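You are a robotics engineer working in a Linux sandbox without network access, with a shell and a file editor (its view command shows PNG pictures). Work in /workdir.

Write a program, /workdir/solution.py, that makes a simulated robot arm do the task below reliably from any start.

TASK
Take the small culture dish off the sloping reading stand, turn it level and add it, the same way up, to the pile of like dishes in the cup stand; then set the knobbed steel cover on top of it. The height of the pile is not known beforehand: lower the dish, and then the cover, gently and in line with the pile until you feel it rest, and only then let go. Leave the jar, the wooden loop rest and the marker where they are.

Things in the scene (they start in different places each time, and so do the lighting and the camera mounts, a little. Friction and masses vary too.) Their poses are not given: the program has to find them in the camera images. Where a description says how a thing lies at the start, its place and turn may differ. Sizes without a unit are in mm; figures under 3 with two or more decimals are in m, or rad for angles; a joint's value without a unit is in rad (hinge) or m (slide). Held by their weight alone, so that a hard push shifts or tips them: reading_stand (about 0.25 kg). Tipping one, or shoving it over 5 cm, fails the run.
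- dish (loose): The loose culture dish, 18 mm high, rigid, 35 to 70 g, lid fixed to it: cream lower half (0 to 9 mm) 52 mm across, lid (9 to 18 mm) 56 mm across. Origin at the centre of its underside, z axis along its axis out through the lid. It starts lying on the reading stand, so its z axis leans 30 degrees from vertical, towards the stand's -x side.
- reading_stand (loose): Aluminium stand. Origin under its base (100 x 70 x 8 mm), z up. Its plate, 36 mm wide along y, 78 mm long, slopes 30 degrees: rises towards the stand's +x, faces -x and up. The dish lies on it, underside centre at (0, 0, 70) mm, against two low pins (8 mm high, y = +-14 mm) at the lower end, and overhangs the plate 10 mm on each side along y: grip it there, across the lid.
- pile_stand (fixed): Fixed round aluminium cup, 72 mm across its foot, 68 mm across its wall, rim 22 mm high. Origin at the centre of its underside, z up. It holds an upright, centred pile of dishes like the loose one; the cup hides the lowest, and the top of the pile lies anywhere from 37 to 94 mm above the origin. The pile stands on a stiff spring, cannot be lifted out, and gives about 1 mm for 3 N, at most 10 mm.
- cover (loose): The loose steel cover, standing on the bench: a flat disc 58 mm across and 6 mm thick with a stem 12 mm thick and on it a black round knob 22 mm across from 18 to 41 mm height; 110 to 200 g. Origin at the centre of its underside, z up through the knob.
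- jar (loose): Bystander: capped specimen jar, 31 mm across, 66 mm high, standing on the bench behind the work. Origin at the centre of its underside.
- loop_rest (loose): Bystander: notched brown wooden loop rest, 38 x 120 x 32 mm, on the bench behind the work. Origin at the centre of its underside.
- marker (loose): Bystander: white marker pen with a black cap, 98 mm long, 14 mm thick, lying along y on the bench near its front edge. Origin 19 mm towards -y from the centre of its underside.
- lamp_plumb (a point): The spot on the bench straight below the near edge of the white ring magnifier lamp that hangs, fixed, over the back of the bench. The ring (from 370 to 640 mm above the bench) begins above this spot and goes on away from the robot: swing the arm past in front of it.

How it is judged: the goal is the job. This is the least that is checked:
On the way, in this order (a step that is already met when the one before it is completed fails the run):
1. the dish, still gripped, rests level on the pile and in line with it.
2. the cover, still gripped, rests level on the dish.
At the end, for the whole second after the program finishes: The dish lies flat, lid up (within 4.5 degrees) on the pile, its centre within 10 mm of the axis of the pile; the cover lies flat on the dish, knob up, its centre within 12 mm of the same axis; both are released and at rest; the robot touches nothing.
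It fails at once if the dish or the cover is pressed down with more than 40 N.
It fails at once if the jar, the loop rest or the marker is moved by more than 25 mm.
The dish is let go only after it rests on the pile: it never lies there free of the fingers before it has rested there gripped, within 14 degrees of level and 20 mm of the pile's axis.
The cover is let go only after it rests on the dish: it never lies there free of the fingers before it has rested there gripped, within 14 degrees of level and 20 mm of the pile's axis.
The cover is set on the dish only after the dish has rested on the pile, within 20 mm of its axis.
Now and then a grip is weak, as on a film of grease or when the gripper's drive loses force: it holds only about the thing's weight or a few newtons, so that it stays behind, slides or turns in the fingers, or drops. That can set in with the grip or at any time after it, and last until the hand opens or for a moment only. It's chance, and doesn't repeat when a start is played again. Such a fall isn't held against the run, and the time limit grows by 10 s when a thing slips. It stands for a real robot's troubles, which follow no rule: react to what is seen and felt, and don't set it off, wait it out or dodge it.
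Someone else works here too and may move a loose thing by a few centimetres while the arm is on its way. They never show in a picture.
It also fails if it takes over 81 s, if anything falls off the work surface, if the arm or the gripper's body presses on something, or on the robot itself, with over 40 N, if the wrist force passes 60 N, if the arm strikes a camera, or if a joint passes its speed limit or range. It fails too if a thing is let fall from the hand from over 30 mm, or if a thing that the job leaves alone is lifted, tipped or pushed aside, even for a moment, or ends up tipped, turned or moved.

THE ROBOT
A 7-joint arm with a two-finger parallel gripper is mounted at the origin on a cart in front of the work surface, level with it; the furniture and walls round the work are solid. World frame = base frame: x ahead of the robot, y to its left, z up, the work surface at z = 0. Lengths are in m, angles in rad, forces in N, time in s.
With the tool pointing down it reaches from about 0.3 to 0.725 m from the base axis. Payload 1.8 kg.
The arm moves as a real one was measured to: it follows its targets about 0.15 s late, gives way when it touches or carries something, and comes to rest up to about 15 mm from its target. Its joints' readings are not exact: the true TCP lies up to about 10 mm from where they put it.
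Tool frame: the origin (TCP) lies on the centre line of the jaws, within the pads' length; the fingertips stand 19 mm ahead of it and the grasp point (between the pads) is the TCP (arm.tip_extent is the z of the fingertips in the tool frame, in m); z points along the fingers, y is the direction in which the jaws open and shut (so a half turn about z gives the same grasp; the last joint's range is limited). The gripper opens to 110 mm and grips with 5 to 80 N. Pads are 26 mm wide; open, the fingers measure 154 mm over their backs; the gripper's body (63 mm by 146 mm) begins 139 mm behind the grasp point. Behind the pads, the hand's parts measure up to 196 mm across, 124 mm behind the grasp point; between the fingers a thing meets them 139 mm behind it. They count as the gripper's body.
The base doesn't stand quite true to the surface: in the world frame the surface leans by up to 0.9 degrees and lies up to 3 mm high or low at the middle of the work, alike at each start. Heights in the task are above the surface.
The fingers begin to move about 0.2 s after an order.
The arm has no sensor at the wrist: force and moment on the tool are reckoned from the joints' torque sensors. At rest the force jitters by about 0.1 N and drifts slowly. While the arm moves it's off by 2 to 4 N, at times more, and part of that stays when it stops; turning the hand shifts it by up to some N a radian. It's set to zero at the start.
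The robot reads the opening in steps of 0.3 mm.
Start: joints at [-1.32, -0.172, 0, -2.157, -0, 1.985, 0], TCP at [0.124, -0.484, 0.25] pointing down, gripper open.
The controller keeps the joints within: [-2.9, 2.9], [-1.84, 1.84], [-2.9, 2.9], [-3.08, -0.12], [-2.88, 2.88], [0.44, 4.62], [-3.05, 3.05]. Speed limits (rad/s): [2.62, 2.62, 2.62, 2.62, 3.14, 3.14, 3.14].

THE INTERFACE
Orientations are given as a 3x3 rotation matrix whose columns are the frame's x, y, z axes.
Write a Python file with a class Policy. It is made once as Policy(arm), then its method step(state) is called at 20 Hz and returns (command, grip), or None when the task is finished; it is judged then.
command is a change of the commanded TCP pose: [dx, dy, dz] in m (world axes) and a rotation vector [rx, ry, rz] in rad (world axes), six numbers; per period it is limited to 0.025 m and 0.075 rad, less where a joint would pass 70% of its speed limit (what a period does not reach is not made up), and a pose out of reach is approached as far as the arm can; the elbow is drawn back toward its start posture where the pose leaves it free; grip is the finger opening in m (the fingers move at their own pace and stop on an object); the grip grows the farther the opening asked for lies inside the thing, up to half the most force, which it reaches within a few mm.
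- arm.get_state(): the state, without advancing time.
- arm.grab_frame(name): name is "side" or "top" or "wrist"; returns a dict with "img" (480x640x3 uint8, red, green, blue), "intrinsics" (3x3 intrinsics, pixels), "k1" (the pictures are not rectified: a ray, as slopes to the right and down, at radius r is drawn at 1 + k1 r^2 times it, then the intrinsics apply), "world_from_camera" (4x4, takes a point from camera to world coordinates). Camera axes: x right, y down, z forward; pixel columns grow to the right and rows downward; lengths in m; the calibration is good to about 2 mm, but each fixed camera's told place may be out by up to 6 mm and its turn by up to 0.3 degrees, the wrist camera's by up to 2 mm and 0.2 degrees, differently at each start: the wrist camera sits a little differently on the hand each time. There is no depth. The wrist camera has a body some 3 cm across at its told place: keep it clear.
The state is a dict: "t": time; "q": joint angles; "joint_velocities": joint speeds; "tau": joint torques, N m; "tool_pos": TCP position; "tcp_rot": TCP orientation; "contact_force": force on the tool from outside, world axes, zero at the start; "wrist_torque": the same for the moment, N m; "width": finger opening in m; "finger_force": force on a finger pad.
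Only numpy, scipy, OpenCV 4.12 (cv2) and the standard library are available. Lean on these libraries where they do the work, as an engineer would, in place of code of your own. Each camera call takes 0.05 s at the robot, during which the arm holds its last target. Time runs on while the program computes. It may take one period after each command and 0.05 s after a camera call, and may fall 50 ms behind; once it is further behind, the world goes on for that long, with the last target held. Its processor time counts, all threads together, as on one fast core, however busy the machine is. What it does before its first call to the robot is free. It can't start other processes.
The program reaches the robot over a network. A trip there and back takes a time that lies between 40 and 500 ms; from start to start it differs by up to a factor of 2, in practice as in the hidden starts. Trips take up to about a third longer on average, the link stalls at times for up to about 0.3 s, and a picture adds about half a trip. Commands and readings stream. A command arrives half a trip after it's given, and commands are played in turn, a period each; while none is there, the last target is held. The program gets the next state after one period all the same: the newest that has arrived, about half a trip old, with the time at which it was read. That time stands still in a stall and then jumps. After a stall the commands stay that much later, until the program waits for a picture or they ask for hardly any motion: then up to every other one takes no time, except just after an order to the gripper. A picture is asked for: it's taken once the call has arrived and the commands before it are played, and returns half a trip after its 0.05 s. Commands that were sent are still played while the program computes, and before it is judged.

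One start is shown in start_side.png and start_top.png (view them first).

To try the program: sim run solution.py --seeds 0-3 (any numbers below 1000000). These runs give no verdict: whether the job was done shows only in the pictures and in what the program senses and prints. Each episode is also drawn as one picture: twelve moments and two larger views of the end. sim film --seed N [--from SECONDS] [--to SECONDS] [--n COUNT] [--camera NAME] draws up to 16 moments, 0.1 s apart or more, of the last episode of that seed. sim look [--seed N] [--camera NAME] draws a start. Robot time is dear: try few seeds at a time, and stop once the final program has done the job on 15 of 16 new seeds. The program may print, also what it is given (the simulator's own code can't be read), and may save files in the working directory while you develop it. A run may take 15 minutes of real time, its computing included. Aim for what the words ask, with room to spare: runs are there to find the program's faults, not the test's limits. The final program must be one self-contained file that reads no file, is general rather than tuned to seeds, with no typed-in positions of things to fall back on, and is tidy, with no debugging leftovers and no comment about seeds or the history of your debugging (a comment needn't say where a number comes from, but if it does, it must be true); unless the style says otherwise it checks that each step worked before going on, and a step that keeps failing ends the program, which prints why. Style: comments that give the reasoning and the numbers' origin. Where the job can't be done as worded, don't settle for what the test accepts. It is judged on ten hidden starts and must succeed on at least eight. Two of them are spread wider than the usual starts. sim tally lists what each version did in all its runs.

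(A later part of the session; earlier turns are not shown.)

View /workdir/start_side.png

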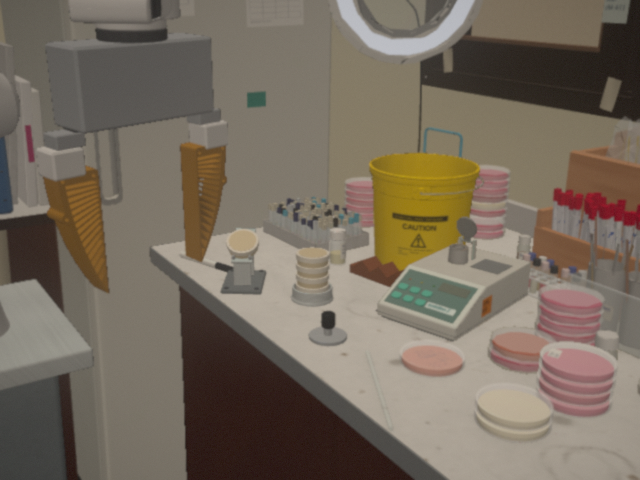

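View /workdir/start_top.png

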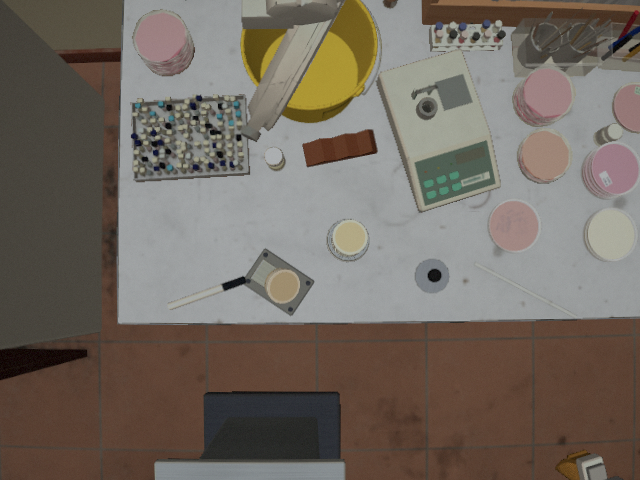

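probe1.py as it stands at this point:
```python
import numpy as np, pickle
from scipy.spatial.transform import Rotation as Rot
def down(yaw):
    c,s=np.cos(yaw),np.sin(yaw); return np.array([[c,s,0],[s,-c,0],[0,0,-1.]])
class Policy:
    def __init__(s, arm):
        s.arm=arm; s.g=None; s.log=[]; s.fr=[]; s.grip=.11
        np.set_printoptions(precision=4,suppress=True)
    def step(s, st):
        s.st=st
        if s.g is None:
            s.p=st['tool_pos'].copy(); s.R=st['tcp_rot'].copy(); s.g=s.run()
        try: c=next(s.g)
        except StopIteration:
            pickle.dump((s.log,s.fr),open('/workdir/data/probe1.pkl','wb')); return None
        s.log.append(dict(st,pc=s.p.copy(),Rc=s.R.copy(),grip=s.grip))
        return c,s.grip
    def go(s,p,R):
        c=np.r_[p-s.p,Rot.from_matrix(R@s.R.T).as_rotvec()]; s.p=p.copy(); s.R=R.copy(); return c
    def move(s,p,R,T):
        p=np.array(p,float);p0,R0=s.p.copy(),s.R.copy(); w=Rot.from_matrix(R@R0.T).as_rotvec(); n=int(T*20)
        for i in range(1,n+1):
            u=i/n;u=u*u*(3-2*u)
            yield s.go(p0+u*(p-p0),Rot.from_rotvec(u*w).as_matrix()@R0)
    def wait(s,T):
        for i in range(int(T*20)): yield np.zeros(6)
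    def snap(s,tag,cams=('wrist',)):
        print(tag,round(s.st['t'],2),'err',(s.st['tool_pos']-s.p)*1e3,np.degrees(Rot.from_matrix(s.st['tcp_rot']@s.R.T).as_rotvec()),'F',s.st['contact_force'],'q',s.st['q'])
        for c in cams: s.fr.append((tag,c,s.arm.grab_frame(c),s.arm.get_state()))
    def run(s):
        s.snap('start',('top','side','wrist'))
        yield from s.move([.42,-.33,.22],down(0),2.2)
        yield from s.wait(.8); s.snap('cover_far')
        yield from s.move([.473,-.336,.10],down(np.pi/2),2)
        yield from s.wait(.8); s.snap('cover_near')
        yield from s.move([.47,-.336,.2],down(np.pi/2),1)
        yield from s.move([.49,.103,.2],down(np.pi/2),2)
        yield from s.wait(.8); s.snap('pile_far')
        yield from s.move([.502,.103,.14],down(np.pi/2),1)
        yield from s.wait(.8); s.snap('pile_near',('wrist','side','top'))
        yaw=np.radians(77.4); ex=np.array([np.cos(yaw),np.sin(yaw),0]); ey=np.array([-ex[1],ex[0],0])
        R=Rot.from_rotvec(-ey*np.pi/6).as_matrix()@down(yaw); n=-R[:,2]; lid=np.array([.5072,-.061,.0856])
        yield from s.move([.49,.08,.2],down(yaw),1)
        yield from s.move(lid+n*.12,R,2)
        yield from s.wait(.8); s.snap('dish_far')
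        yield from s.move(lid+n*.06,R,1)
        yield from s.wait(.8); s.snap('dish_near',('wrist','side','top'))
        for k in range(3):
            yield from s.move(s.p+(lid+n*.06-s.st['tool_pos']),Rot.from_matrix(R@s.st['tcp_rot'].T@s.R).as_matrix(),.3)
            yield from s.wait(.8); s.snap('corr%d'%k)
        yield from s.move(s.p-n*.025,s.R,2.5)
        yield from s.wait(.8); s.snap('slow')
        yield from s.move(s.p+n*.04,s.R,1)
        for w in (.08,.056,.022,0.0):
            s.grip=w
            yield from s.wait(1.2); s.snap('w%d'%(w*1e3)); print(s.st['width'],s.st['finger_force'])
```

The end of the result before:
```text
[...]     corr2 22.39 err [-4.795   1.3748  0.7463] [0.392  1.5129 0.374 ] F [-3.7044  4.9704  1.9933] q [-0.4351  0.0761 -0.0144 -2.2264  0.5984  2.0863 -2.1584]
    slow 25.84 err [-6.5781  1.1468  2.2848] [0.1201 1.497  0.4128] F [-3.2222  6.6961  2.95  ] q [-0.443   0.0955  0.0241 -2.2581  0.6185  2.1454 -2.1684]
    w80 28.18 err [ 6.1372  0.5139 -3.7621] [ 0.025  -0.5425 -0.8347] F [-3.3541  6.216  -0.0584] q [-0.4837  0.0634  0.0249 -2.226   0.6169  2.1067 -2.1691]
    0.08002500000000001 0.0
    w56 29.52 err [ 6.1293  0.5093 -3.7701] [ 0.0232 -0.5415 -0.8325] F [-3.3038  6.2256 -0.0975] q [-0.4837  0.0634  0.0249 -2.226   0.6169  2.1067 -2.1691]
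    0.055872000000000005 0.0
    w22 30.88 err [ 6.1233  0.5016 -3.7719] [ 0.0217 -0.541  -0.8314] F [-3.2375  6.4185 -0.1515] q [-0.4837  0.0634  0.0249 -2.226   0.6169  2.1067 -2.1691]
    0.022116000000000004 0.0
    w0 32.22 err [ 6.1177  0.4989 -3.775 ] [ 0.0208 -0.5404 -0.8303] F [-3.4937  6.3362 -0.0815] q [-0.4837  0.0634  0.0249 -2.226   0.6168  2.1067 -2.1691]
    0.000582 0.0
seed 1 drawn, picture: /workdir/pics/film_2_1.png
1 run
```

```bash
cd /workdir; python3 -c "import matplotlib; print(matplotlib.__version__)"; cat > t1.py <<'E'
import pickle,cv2,numpy as np
log,fr=pickle.load(open('data/probe1.pkl','rb'))
w={t:f['img'][...,::-1] for t,c,f,s in fr if c=='wrist'}
ks=['cover_far','cover_near','pile_far','pile_near','dish_far','dish_near','slow','w56','w22']
cv2.imwrite('m.png',np.vstack([np.hstack([w[k] for k in ks[i*3:i*3+3]]) for i in range(3)]))
np.set_printoptions(precision=4,suppress=True,linewidth=150)
for t,c,f,s in fr:
    if c=='wrist':
        T=f['world_from_camera'];print(t,s['tcp_rot'].T@(T[:3,3]-s['tool_pos']),(s['tcp_rot'].T@T[:3,:3]).ravel())
E
python3 t1.py
```

View /workdir/m.png

```text
start [ 0.0776  0.0198 -0.2016] [-0.0002 -0.9719 -0.2353  1.     -0.0006  0.0016 -0.0017 -0.2353  0.9719]
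cover_far [ 0.0776  0.0198 -0.2016] [-0.0002 -0.9719 -0.2355  1.     -0.0006  0.0018 -0.0018 -0.2355  0.9719]
cover_near [ 0.0776  0.0198 -0.2017] [-0.0005 -0.972  -0.2348  1.     -0.001   0.0019 -0.002  -0.2348  0.972 ]
pile_far [ 0.0777  0.0198 -0.2016] [ 0.0002 -0.9716 -0.2366  1.     -0.0003  0.0019 -0.0019 -0.2366  0.9716]
pile_near [ 0.0776  0.0198 -0.2016] [-0.0002 -0.9719 -0.2353  1.     -0.0006  0.0015 -0.0016 -0.2353  0.9719]
dish_far [ 0.0775  0.0198 -0.2017] [-0.0004 -0.9719 -0.2354  1.     -0.0008  0.0016 -0.0017 -0.2354  0.9719]
dish_near [ 0.0776  0.0198 -0.2016] [-0.0002 -0.9719 -0.2355  1.     -0.0005  0.0014 -0.0015 -0.2355  0.9719]
corr0 [ 0.0776  0.0198 -0.2016] [-0.0002 -0.9719 -0.2355  1.     -0.0006  0.0015 -0.0016 -0.2355  0.9719]
corr1 [ 0.0776  0.0198 -0.2016] [-0.0002 -0.9719 -0.2354  1.     -0.0006  0.0015 -0.0016 -0.2354  0.9719]
corr2 [ 0.0776  0.0198 -0.2016] [-0.0002 -0.9719 -0.2354  1.     -0.0006  0.0015 -0.0016 -0.2354  0.9719]
slow [ 0.0776  0.0198 -0.2016] [-0.0002 -0.9719 -0.2353  1.     -0.0006  0.0015 -0.0016 -0.2353  0.9719]
w80 [ 0.0776  0.0198 -0.2016] [-0.0002 -0.9719 -0.2353  1.     -0.0006  0.0016 -0.0017 -0.2353  0.9719]
w56 [ 0.0776  0.0198 -0.2016] [-0.0002 -0.9719 -0.2353  1.     -0.0006  0.0016 -0.0017 -0.2353  0.9719]
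w22 [ 0.0776  0.0198 -0.2016] [-0.0002 -0.9719 -0.2353  1.     -0.0006  0.0015 -0.0016 -0.2353  0.9719]
w0 [ 0.0776  0.0198 -0.2016] [-0.0002 -0.9719 -0.2353  1.     -0.0006  0.0016 -0.0017 -0.2353  0.9719]
Traceback (most recent call last):
  File "<string>", line 1, in <module>
    import matplotlib; print(matplotlib.__version__)
    ^^^^^^^^^^^^^^^^^
ModuleNotFoundError: No module named 'matplotlib'
```

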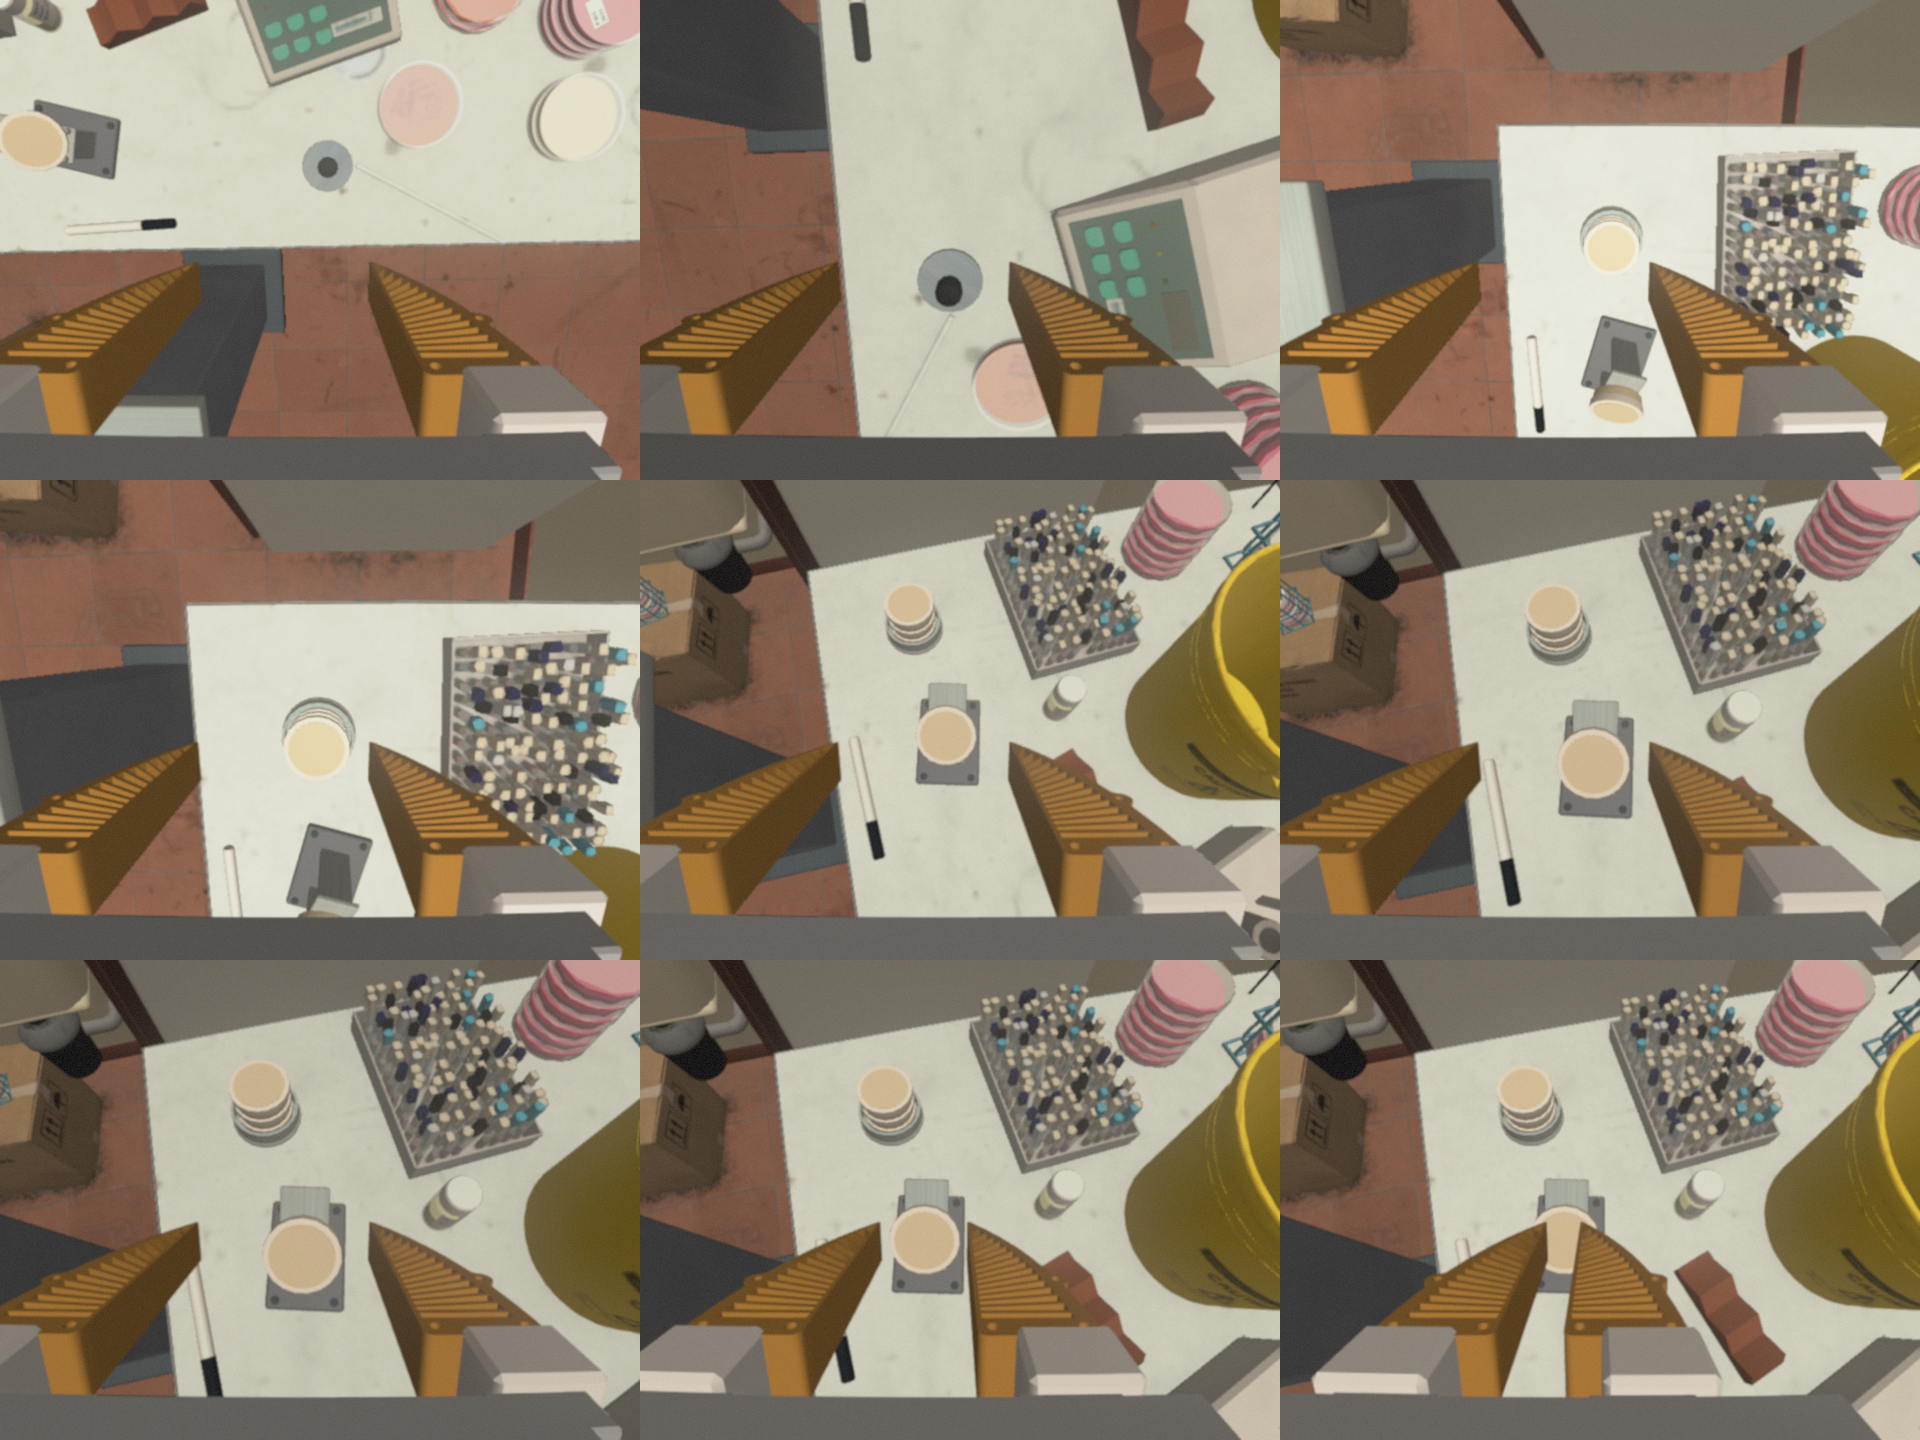

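```bash
cd /workdir; cat > plot.py <<'E'
import cv2,numpy as np
COL=[(0,0,220),(0,160,0),(220,0,0),(0,160,200),(200,0,200),(160,160,0),(0,0,0)]
def plot(t,panels,fn='m.png',W=1700,H=230):
    out=[];t=np.asarray(t)
    for name,Y in panels:
        Y=np.asarray(Y,float).reshape(len(t),-1);im=np.full((H,W,3),255,np.uint8)
        lo,hi=np.nanmin(Y),np.nanmax(Y);hi+=1e-9
        X=lambda x:(60+(x-t[0])/(t[-1]-t[0])*(W-70));F=lambda y:(H-15-(y-lo)/(hi-lo)*(H-30))
        st=10**np.floor(np.log10((hi-lo)/3));st*=[k for k in (1,2,5,10) if (hi-lo)/(st*k)<9][0]
        for y in np.arange(np.ceil(lo/st)*st,hi,st):
            cv2.line(im,(60,int(F(y))),(W,int(F(y))),(220,)*3);cv2.putText(im,'%g'%round(y,4),(2,int(F(y))+4),0,.4,(0,0,0))
        for x in np.arange(np.ceil(t[0]),t[-1],1 if t[-1]-t[0]<45 else 2):
            cv2.line(im,(int(X(x)),0),(int(X(x)),H),(220,)*3);cv2.putText(im,'%g'%x,(int(X(x)),H-3),0,.35,(0,0,0))
        for j in range(Y.shape[1]): cv2.polylines(im,[np.c_[X(t),F(Y[:,j])].astype(np.int32)],False,COL[j],1,cv2.LINE_AA)
        cv2.putText(im,name,(70,14),0,.5,(0,0,0));out.append(im)
    cv2.imwrite(fn,np.vstack(out))
E
cat > t2.py <<'E'
import pickle,numpy as np
from plot import plot
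from scipy.spatial.transform import Rotation as Rot
log,fr=pickle.load(open('data/probe1.pkl','rb'))
g=lambda k:np.array([l[k] for l in log])
t=g('t');d=5
pc=g('pc');pcd=np.vstack([pc[:1]]*d+[pc[:-d]]);Rc=g('Rc');Rcd=np.vstack([Rc[:1]]*d+[Rc[:-d]])
er=np.degrees(Rot.from_matrix(g('tcp_rot')@Rcd.transpose(0,2,1)).as_rotvec())
plot(t,[('pos',g('tool_pos')),('err mm (delayed)',(g('tool_pos')-pcd)*1e3),('rot err',er),('F',g('contact_force')),('qd',g('joint_velocities')),('w',np.c_[g('width'),g('grip')])])
E
python3 t2.py
python3 - <<'E'
import pickle,cv2,numpy as np
log,fr=pickle.load(open('/workdir/data/probe1.pkl','rb'))
w={t:f['img'][...,::-1] for t,c,f,s in fr if c=='wrist'}
cr=lambda k,x,y:cv2.resize(w[k][y-80:y+80,x-80:x+80],None,fx=4,fy=4,interpolation=cv2.INTER_CUBIC)
cv2.imwrite('/workdir/m2.png',np.vstack([np.hstack([cr('cover_near',310,280),cr('pile_near',318,260),cr('slow',303,290)]),np.hstack([cr('slow',263,140),cr('w56',285,280),cr('cover_far',80,140)])]))
E
```

View /workdir/m.png

View /workdir/m2.png

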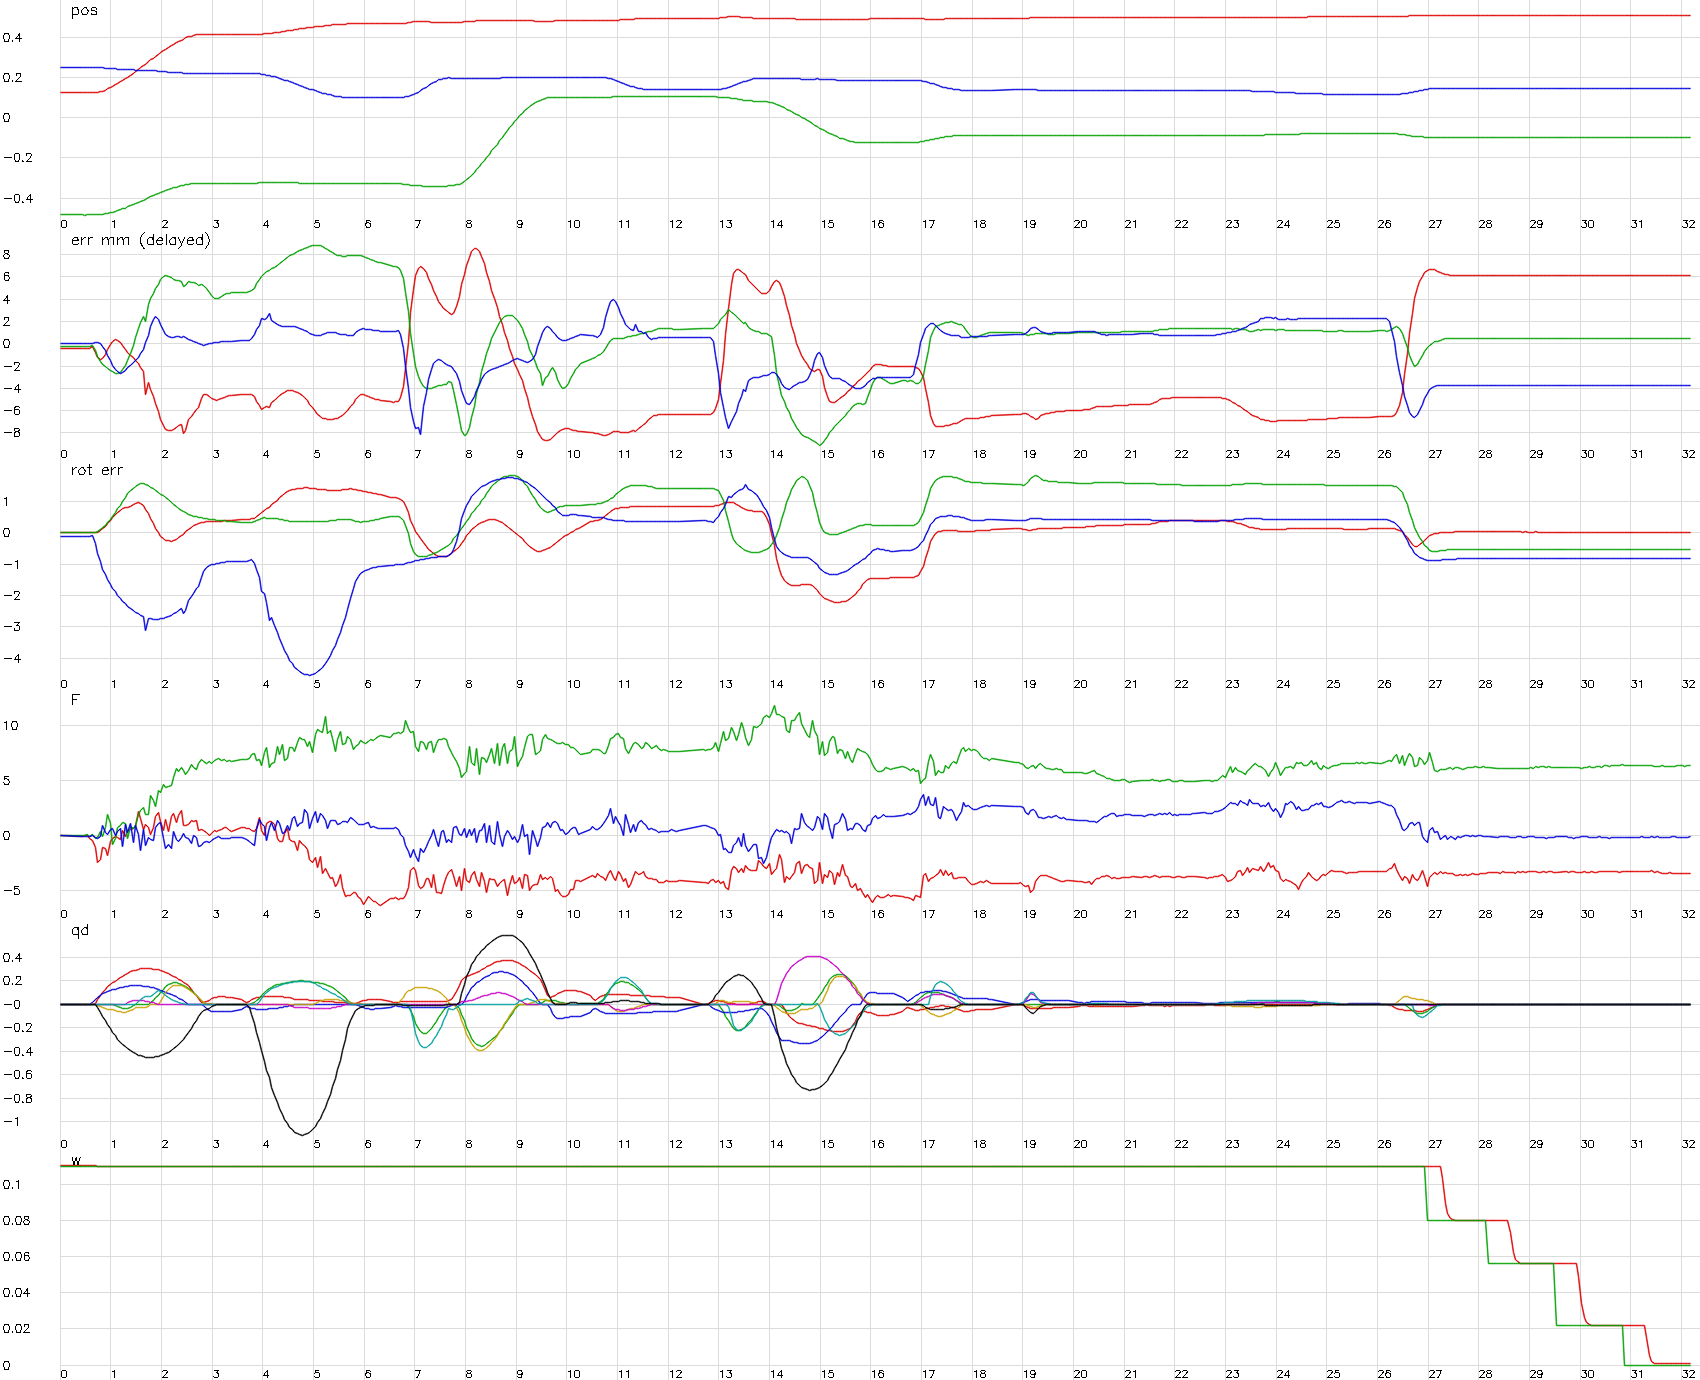

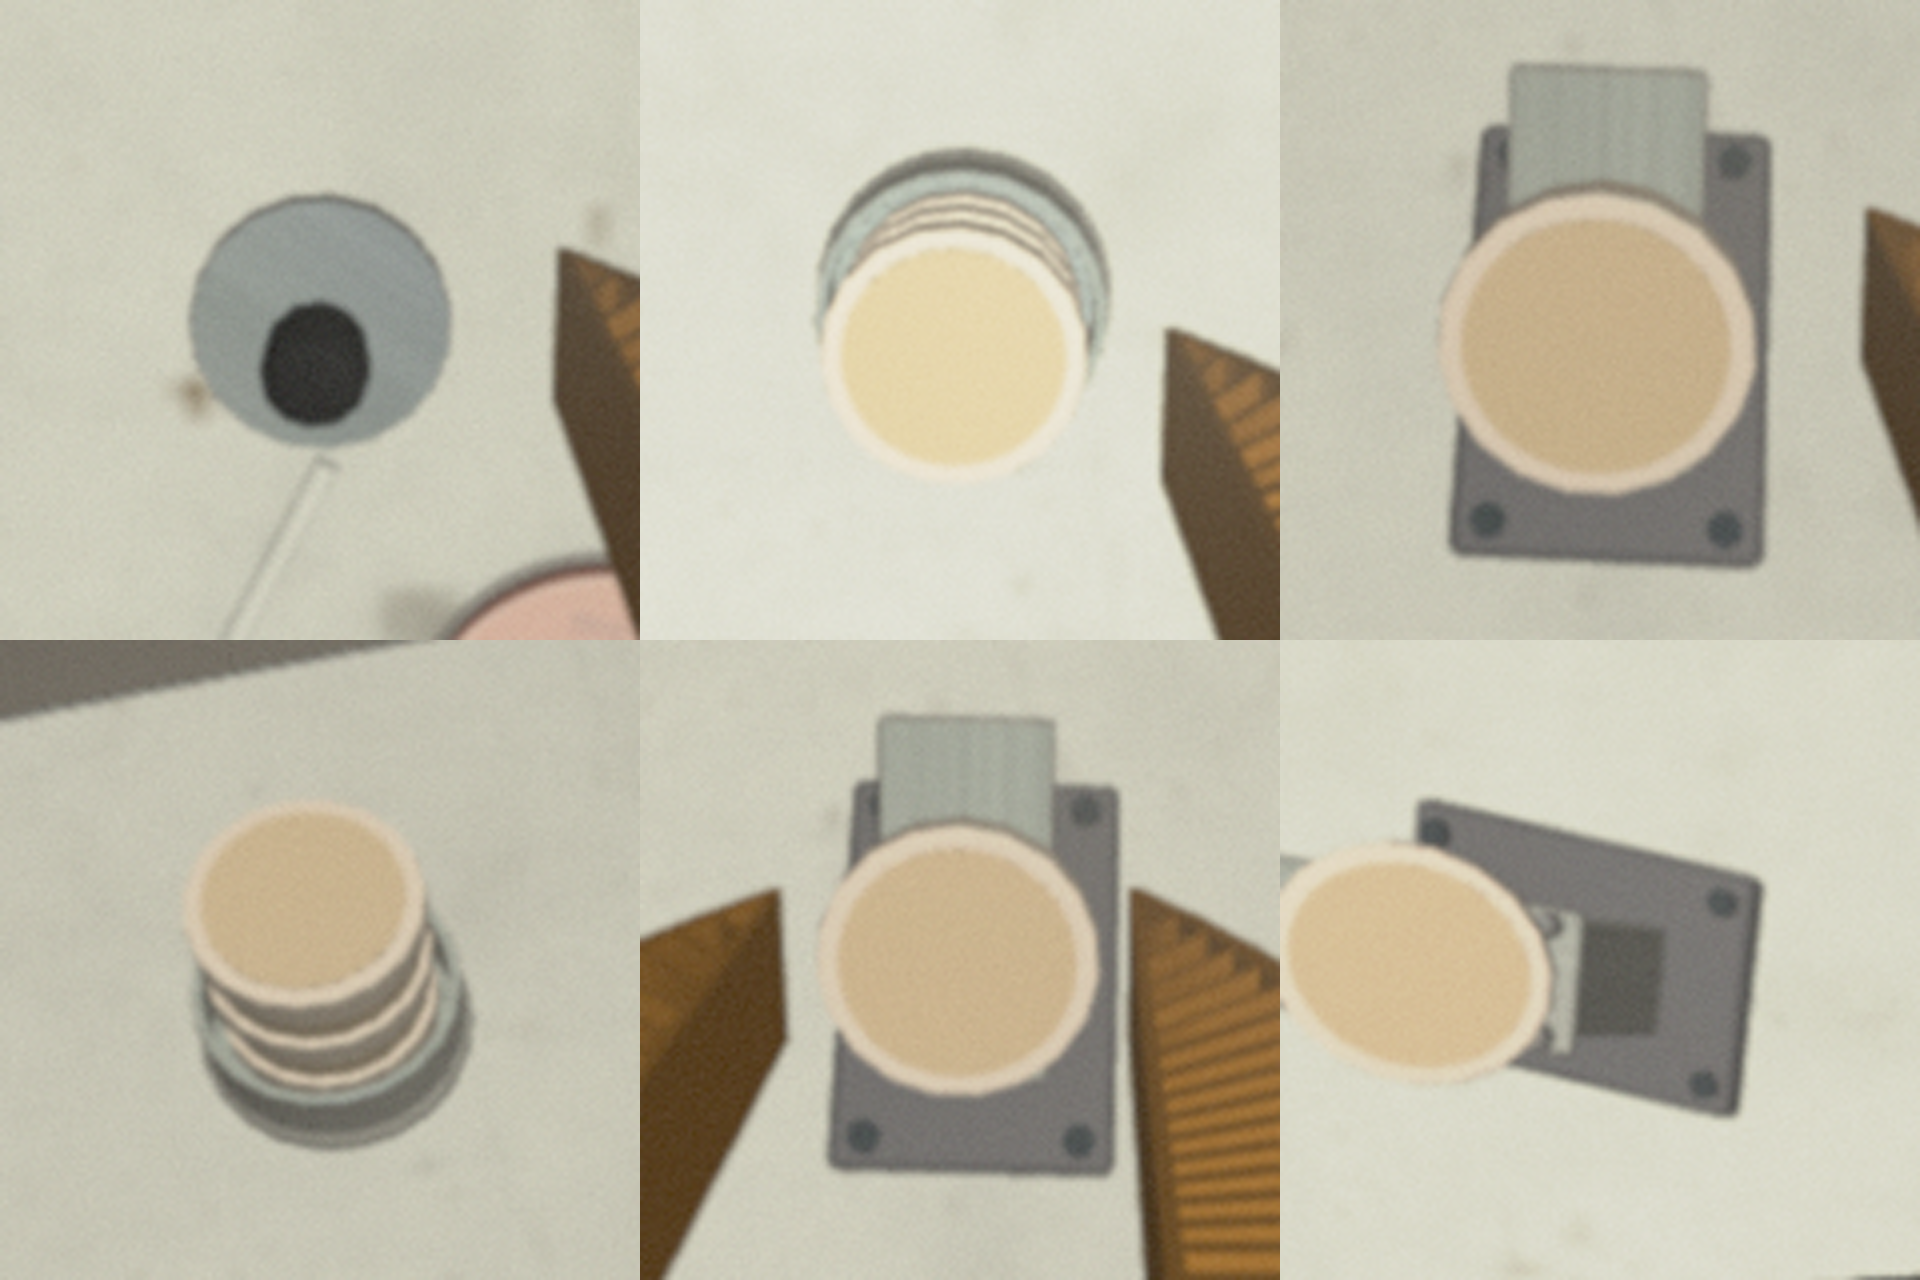

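```bash
cd /workdir; cat > vis.py <<'E'
import cv2
import numpy as np
from scipy.optimize import least_squares
from scipy.spatial.transform import Rotation

UP = np.array([0.0, 0.0, 1.0])
DISH_H = 0.018
LID_R = 0.028
AGAR_R = 0.024
SLOPE = np.radians(30)
SEAT = np.array([0.0, 0.0, 0.070])

def turn(rotvec):
    return Rotation.from_rotvec(rotvec).as_matrix()

def rotvec(matrix):
    return Rotation.from_matrix(matrix).as_rotvec()

class Shape:
    def __init__(self, points=(), tangents=(), solids=()):
        self.points = np.reshape(points, (-1, 3))
        self.tangents = np.reshape(tangents, (-1, 3))
        self.solids = list(solids)

    def __add__(self, other):
        return Shape(np.vstack([self.points, other.points]),
                     np.vstack([self.tangents, other.tangents]), self.solids + other.solids)

    def placed(self, pos, rot=np.eye(3)):
        solids = [(n @ rot.T, d + n @ (rot.T @ pos)) for n, d in self.solids]
        return Shape(self.points @ rot.T + pos, self.tangents @ rot.T, solids)

    def blocks(self, eye, points):
        hidden = np.zeros(len(points), bool)
        for normals, offsets in self.solids:
            rate = (points - eye) @ normals.T
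            room = offsets - 1e-4 - normals @ eye
            cross = room / np.where(np.abs(rate) < 1e-9, 1e-9, rate)
            enter = np.where(rate <= -1e-9, cross, 0.0).max(axis=1)
            leave = np.where(rate > -1e-9, cross, 1.0).min(axis=1)
            hidden |= enter < np.minimum(leave, 1.0)
        return hidden

def ring(radius, z, count=48):
    a = np.arange(count) * 2 * np.pi / count
    c, s = np.cos(a), np.sin(a)
    return Shape(np.c_[radius * c, radius * s, np.full(count, z)], np.c_[-s, c, 0 * a])

def rod(radius, low, high):
    sides = ring(1.0, 0.0).points
    return Shape(solids=[(np.vstack([sides, UP, -UP]), np.r_[np.full(len(sides), radius), high, -low])])

def line(a, b, step=0.004):
    a, b = np.array(a, float), np.array(b, float)
    length = np.linalg.norm(b - a)
    count = max(2, round(length / step))
    return Shape(a + np.outer((np.arange(count) + 0.5) / count, b - a), np.tile((b - a) / length, (count, 1)))

def frame(x0, x1, half, z):
    c = [(x0, -half, z), (x1, -half, z), (x1, half, z), (x0, half, z)]
    return sum((line(c[i - 1], c[i]) for i in range(4)), Shape())

def block(low, high):
    return Shape(solids=[(np.vstack([np.eye(3), -np.eye(3)]), np.r_[high, np.negative(low)])])

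LID = ring(LID_R, DISH_H) + ring(AGAR_R, DISH_H)
DISH = LID + rod(LID_R, 0.009, DISH_H) + rod(0.026, 0, 0.009)
SEAT_ROT = turn([0, -SLOPE, 0])
PLATE = (line((0.022, -0.018, 0), (0.048, -0.018, 0)) + line((0.022, 0.018, 0), (0.048, 0.018, 0)) + line((0.048, -0.018, 0), (0.048, 0.018, 0))
         + block((-0.030, -0.018, -0.004), (0.048, 0.018, 0)))
STAND = (frame(-0.05, 0.05, 0.035, 0.008) + frame(-0.05, 0.05, 0.035, 0.0) + block((-0.05, -0.035, 0), (0.05, 0.035, 0.008))
         + block((-0.012, -0.012, 0), (0.012, 0.012, 0.06)) + PLATE.placed(SEAT, SEAT_ROT))
LOADED_STAND = STAND + DISH.placed(SEAT, SEAT_ROT)
CUP = ring(0.034, 0.022) + ring(0.036, 0.0) + rod(0.034, 0, 0.022) + rod(0.036, 0, 0.003)
COVER = (ring(0.029, 0.006) + ring(0.029, 0.0) + rod(0.029, 0, 0.006) + ring(0.011, 0.041, 24) + ring(0.011, 0.018, 24) + rod(0.011, 0.018, 0.041))

def pile_model(p):
    return (CUP + rod(LID_R, 0.022, p[3]) + LID.placed(UP * (p[3] - DISH_H))).placed(p[:3])
def stand_model(p):
    return LOADED_STAND.placed(p[:3], turn(UP * p[3]))
def cover_model(p):
    return COVER.placed(p[:3])

class View:
    def __init__(self, shot):
        self.K, self.k1 = shot["intrinsics"], shot["k1"]
        pose = shot["world_from_camera"]
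        self.rot, self.eye = pose[:3, :3], pose[:3, 3]
        self.img = shot["img"]
        smooth = cv2.GaussianBlur(self.img.astype(np.float32), (0, 0), 0.7)
        self.gx = cv2.Sobel(smooth, -1, 1, 0, scale=1 / 8)
        self.gy = cv2.Sobel(smooth, -1, 0, 1, scale=1 / 8)
        total = np.ones((1, 3), np.float32)
        xx, xy, yy = (cv2.transform(a * b, total) for a, b in ((self.gx, self.gx), (self.gx, self.gy), (self.gy, self.gy)))
        energy = xx + yy
        scale = 0.5 * (energy + cv2.GaussianBlur(energy, (0, 0), 2.0)) + 2.0 ** 2
        self.field = ((xx - yy) + 2j * xy) / scale
        self.field[[0, -1]] = self.field[:, [0, -1]] = 0

    def pixels(self, x, y, z):
        x, y = x / z, y / z
        k = 1 + np.float32(self.k1) * np.minimum(x * x + y * y, 2)
        K = self.K.astype(np.float32)
        return K[0, 0] * x * k + K[0, 2], K[1, 1] * y * k + K[1, 2]

    def project(self, points):
        return np.stack(self.pixels(*((points - self.eye) @ self.rot).T), axis=-1)

    def outline(self, shape, hiders):
        uv = self.project(shape.points)
        along = self.project(shape.points + 1e-3 * shape.tangents) - uv
        normal = along[:, ::-1] * [1, -1] / (np.linalg.norm(along, axis=1, keepdims=True) + 1e-9)
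        seen = ~(shape + hiders).blocks(self.eye, shape.points)
        return seen, uv, normal

    def scan(self, shape, shifts, hiders=Shape()):
        seen, _, normal = self.outline(shape, hiders)
        if seen.sum() < 10: return np.zeros(len(shifts))
        weight = ((normal[seen, 0] - 1j * normal[seen, 1]) ** 2).astype(np.complex64)
        points = ((shape.points[seen] - self.eye) @ self.rot).astype(np.float32)
        moves = (shifts @ self.rot).astype(np.float32)
        u, v = self.pixels(*(moves[:, None, i] + points[None, :, i] for i in range(3)))
        rows, cols = self.field.shape
        found = self.field[np.clip(v + 0.5, 0, rows - 1).astype(np.int32), np.clip(u + 0.5, 0, cols - 1).astype(np.int32)]
        return (found @ weight).real / seen.sum()

    def edges(self, uv, normal, reach):
        steps = np.arange(-reach - 0.25, reach + 0.3, 0.25)
        u, v = ((uv[:, None, i] + steps * normal[:, None, i]).astype(np.float32) for i in range(2))
        gx, gy = (cv2.remap(g, u, v, cv2.INTER_CUBIC) for g in (self.gx, self.gy))
        slope = np.linalg.norm(gx * normal[:, None, :1] + gy * normal[:, None, 1:], axis=2)
        left, mid, right = slope[:, :-2], slope[:, 1:-1], slope[:, 2:]
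        peak = (mid > left) & (mid >= right) & (mid > 2.0)
        merit = np.where(peak, np.minimum(mid, 6.0) * np.exp(-0.5 * (steps[1:-1] / reach) ** 2), 0)
        i, j = np.arange(len(uv)), merit.argmax(axis=1)
        bend = np.minimum(left - 2 * mid + right, -1e-6)[i, j]
        offset = steps[1:-1][j] + 0.125 * (left - right)[i, j] / bend
        return offset, np.where(peak[i, j], np.minimum(mid[i, j] / 6.0, 1), 0)

    def fit(self, model, guess, spread, hiders=Shape(), prior=None):
        guess, spread = np.array(guess, float), np.array(spread, float)
        prior = guess if prior is None else prior
        p = guess
        for reach in (2.5, 1.5, 1.5):
            shape = model(p)
            seen, uv, normal = self.outline(shape, hiders)
            if seen.sum() < 20: return guess, 0.0
            uv, normal = uv[seen], normal[seen]
            offset, weight = self.edges(uv, normal, reach)
            jac = np.stack([((self.project(model(p + 0.01 * d).points[seen]) - uv) * normal).sum(axis=1) / 0.01 for d in np.diag(spread)], axis=1)
            x0 = (prior - p) / spread
            A = np.vstack([jac * weight[:, None], np.eye(len(p))]); b = np.r_[offset * weight, x0]
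            x = least_squares(lambda x: A @ x - b, np.zeros(len(p)), jac=lambda x: A, loss="cauchy", f_scale=0.25 * reach, ftol=1e-4).x
            p = p + x * spread
        miss = np.abs(offset - jac @ x)
        return p, float(np.mean((weight > 0) & (miss < 0.7)))

def grid(half_x, half_y, step):
    x, y = np.meshgrid(np.arange(-half_x, half_x + 1e-9, step), np.arange(-half_y, half_y + 1e-9, step))
    return np.c_[x.ravel(), y.ravel(), np.zeros(x.size)]

def search(view, model, guesses, shifts, hiders=Shape()):
    best = (-1, None)
    for guess in guesses:
        score = view.scan(model(np.array(guess, float)), shifts, hiders)
        i = score.argmax()
        if score[i] > best[0]:
            p = np.array(guess, float); p[:3] += shifts[i]
            best = (score[i], p)
    return best

def draw(view, shape, hiders=Shape(), S=5, half=75):
    seen, uv, n = view.outline(shape, hiders)
    c = np.clip(((uv.min(0)+uv.max(0))/2).astype(int), half, [640-half,480-half]); o = c - half
    im = cv2.resize(np.ascontiguousarray(view.img[o[1]:o[1]+2*half, o[0]:o[0]+2*half, ::-1]), None, fx=S, fy=S, interpolation=cv2.INTER_CUBIC)
    for q in uv[seen]: cv2.circle(im, tuple(np.round((q - o + .5) * S - .5).astype(int).tolist()), 1, (0, 0, 255), -1)
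    return im
E
cat > t3.py <<'E'
import pickle,time
from vis import *
np.set_printoptions(precision=4,suppress=True,linewidth=150)
log,fr=pickle.load(open('data/probe1.pkl','rb'))
V={(t,c):View(f) for t,c,f,s in fr}
ims=[]
def go(key,model,guesses,spread,show=True):
    v=V[key];t=time.process_time()
    s,p=search(v,model,guesses,grid(.02,.02,.0015))
    t1=time.process_time();p2,q=v.fit(model,p,spread);print(key,model.__name__,round(float(s),2),p2*1e3,round(q,2),round(t1-t,3),round(time.process_time()-t1,3))
    if show: ims.append(draw(v,model(p2),S=4))
for k in ['dish_far','dish_near','corr2','slow','w80','cover_far','pile_far']:
    go((k,'wrist'),stand_model,[[.51,-.05,z,1.35] for z in (-.008,0,.008)],[.02,.02,.01,.2],k in('slow','cover_far','pile_far'))
go(('start','top'),stand_model,[[.51,-.05,0,1.35]],[.02,.02,.001,.2],False)
for k in ['pile_far','pile_near','dish_far','slow']:
    go((k,'wrist'),pile_model,[[.5,.1,z,h] for z in (-.008,0,.008) for h in np.arange(.037,.095,.005)],[.02,.02,.01,.02],k!='dish_far')
go(('start','top'),pile_model,[[.5,.1,0,h] for h in np.arange(.037,.095,.005)],[.02,.02,.001,.02],False)
for k in ['cover_far','cover_near']:
    go((k,'wrist'),cover_model,[[.47,-.335,z] for z in (-.008,0,.008)],[.02,.02,.01])
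go(('start','top'),cover_model,[[.47,-.335,0]],[.02,.02,.001])
cv2.imwrite('m.png',np.vstack([np.hstack(ims[i*3:i*3+3]) for i in range(3)]))
E
OMP_NUM_THREADS=1 python3 t3.py
```

View /workdir/m.png

```text
('dish_far', 'wrist') stand_model 0.71 [ 516.5908  -69.1382   -9.0246 1306.6106] 0.58 0.013 0.014
('dish_near', 'wrist') stand_model 0.69 [ 516.4218  -67.7501   -7.46   1307.8509] 0.56 0.011 0.012
('corr2', 'wrist') stand_model 0.67 [ 516.4235  -67.6692   -7.8292 1306.019 ] 0.54 0.011 0.011
('slow', 'wrist') stand_model 0.7 [ 514.0089  -70.5197   -8.7713 1354.5213] 0.62 0.011 0.011
('w80', 'wrist') stand_model 0.66 [ 516.3503  -67.8843   -8.0834 1306.3743] 0.56 0.012 0.012
('cover_far', 'wrist') stand_model 0.77 [ 514.732   -66.1027  -10.9631 1309.1085] 0.56 0.012 0.013
('pile_far', 'wrist') stand_model 0.85 [ 525.6946  -62.3635    5.6035 1326.7308] 0.52 0.013 0.011
('start', 'top') stand_model 0.86 [ 510.5551  -48.2917    0.0587 1304.2487] 0.74 0.004 0.011
('pile_far', 'wrist') pile_model 1.0 [515.2594  87.8575 -10.6889  58.5105] 0.92 0.092 0.011
('pile_near', 'wrist') pile_model 1.05 [513.4378  89.3564  -9.1809  59.5971] 0.88 0.095 0.01
('dish_far', 'wrist') pile_model 0.95 [506.5101  89.7988 -21.6025  60.168 ] 0.93 0.089 0.01
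('slow', 'wrist') pile_model 1.03 [505.6587  90.6957 -17.5597  59.6242] 0.93 0.088 0.011
('start', 'top') pile_model 0.93 [501.3869 104.978   -0.1555  44.9106] 0.82 0.032 0.011
('cover_far', 'wrist') cover_model 0.87 [ 479.7097 -357.3651   -4.9833] 0.94 0.005 0.007
('cover_near', 'wrist') cover_model 0.89 [ 480.7651 -356.9628   -3.8737] 0.59 0.005 0.008
('start', 'top') cover_model 1.33 [ 473.2628 -336.7198   -0.0602] 0.89 0.002 0.006
```

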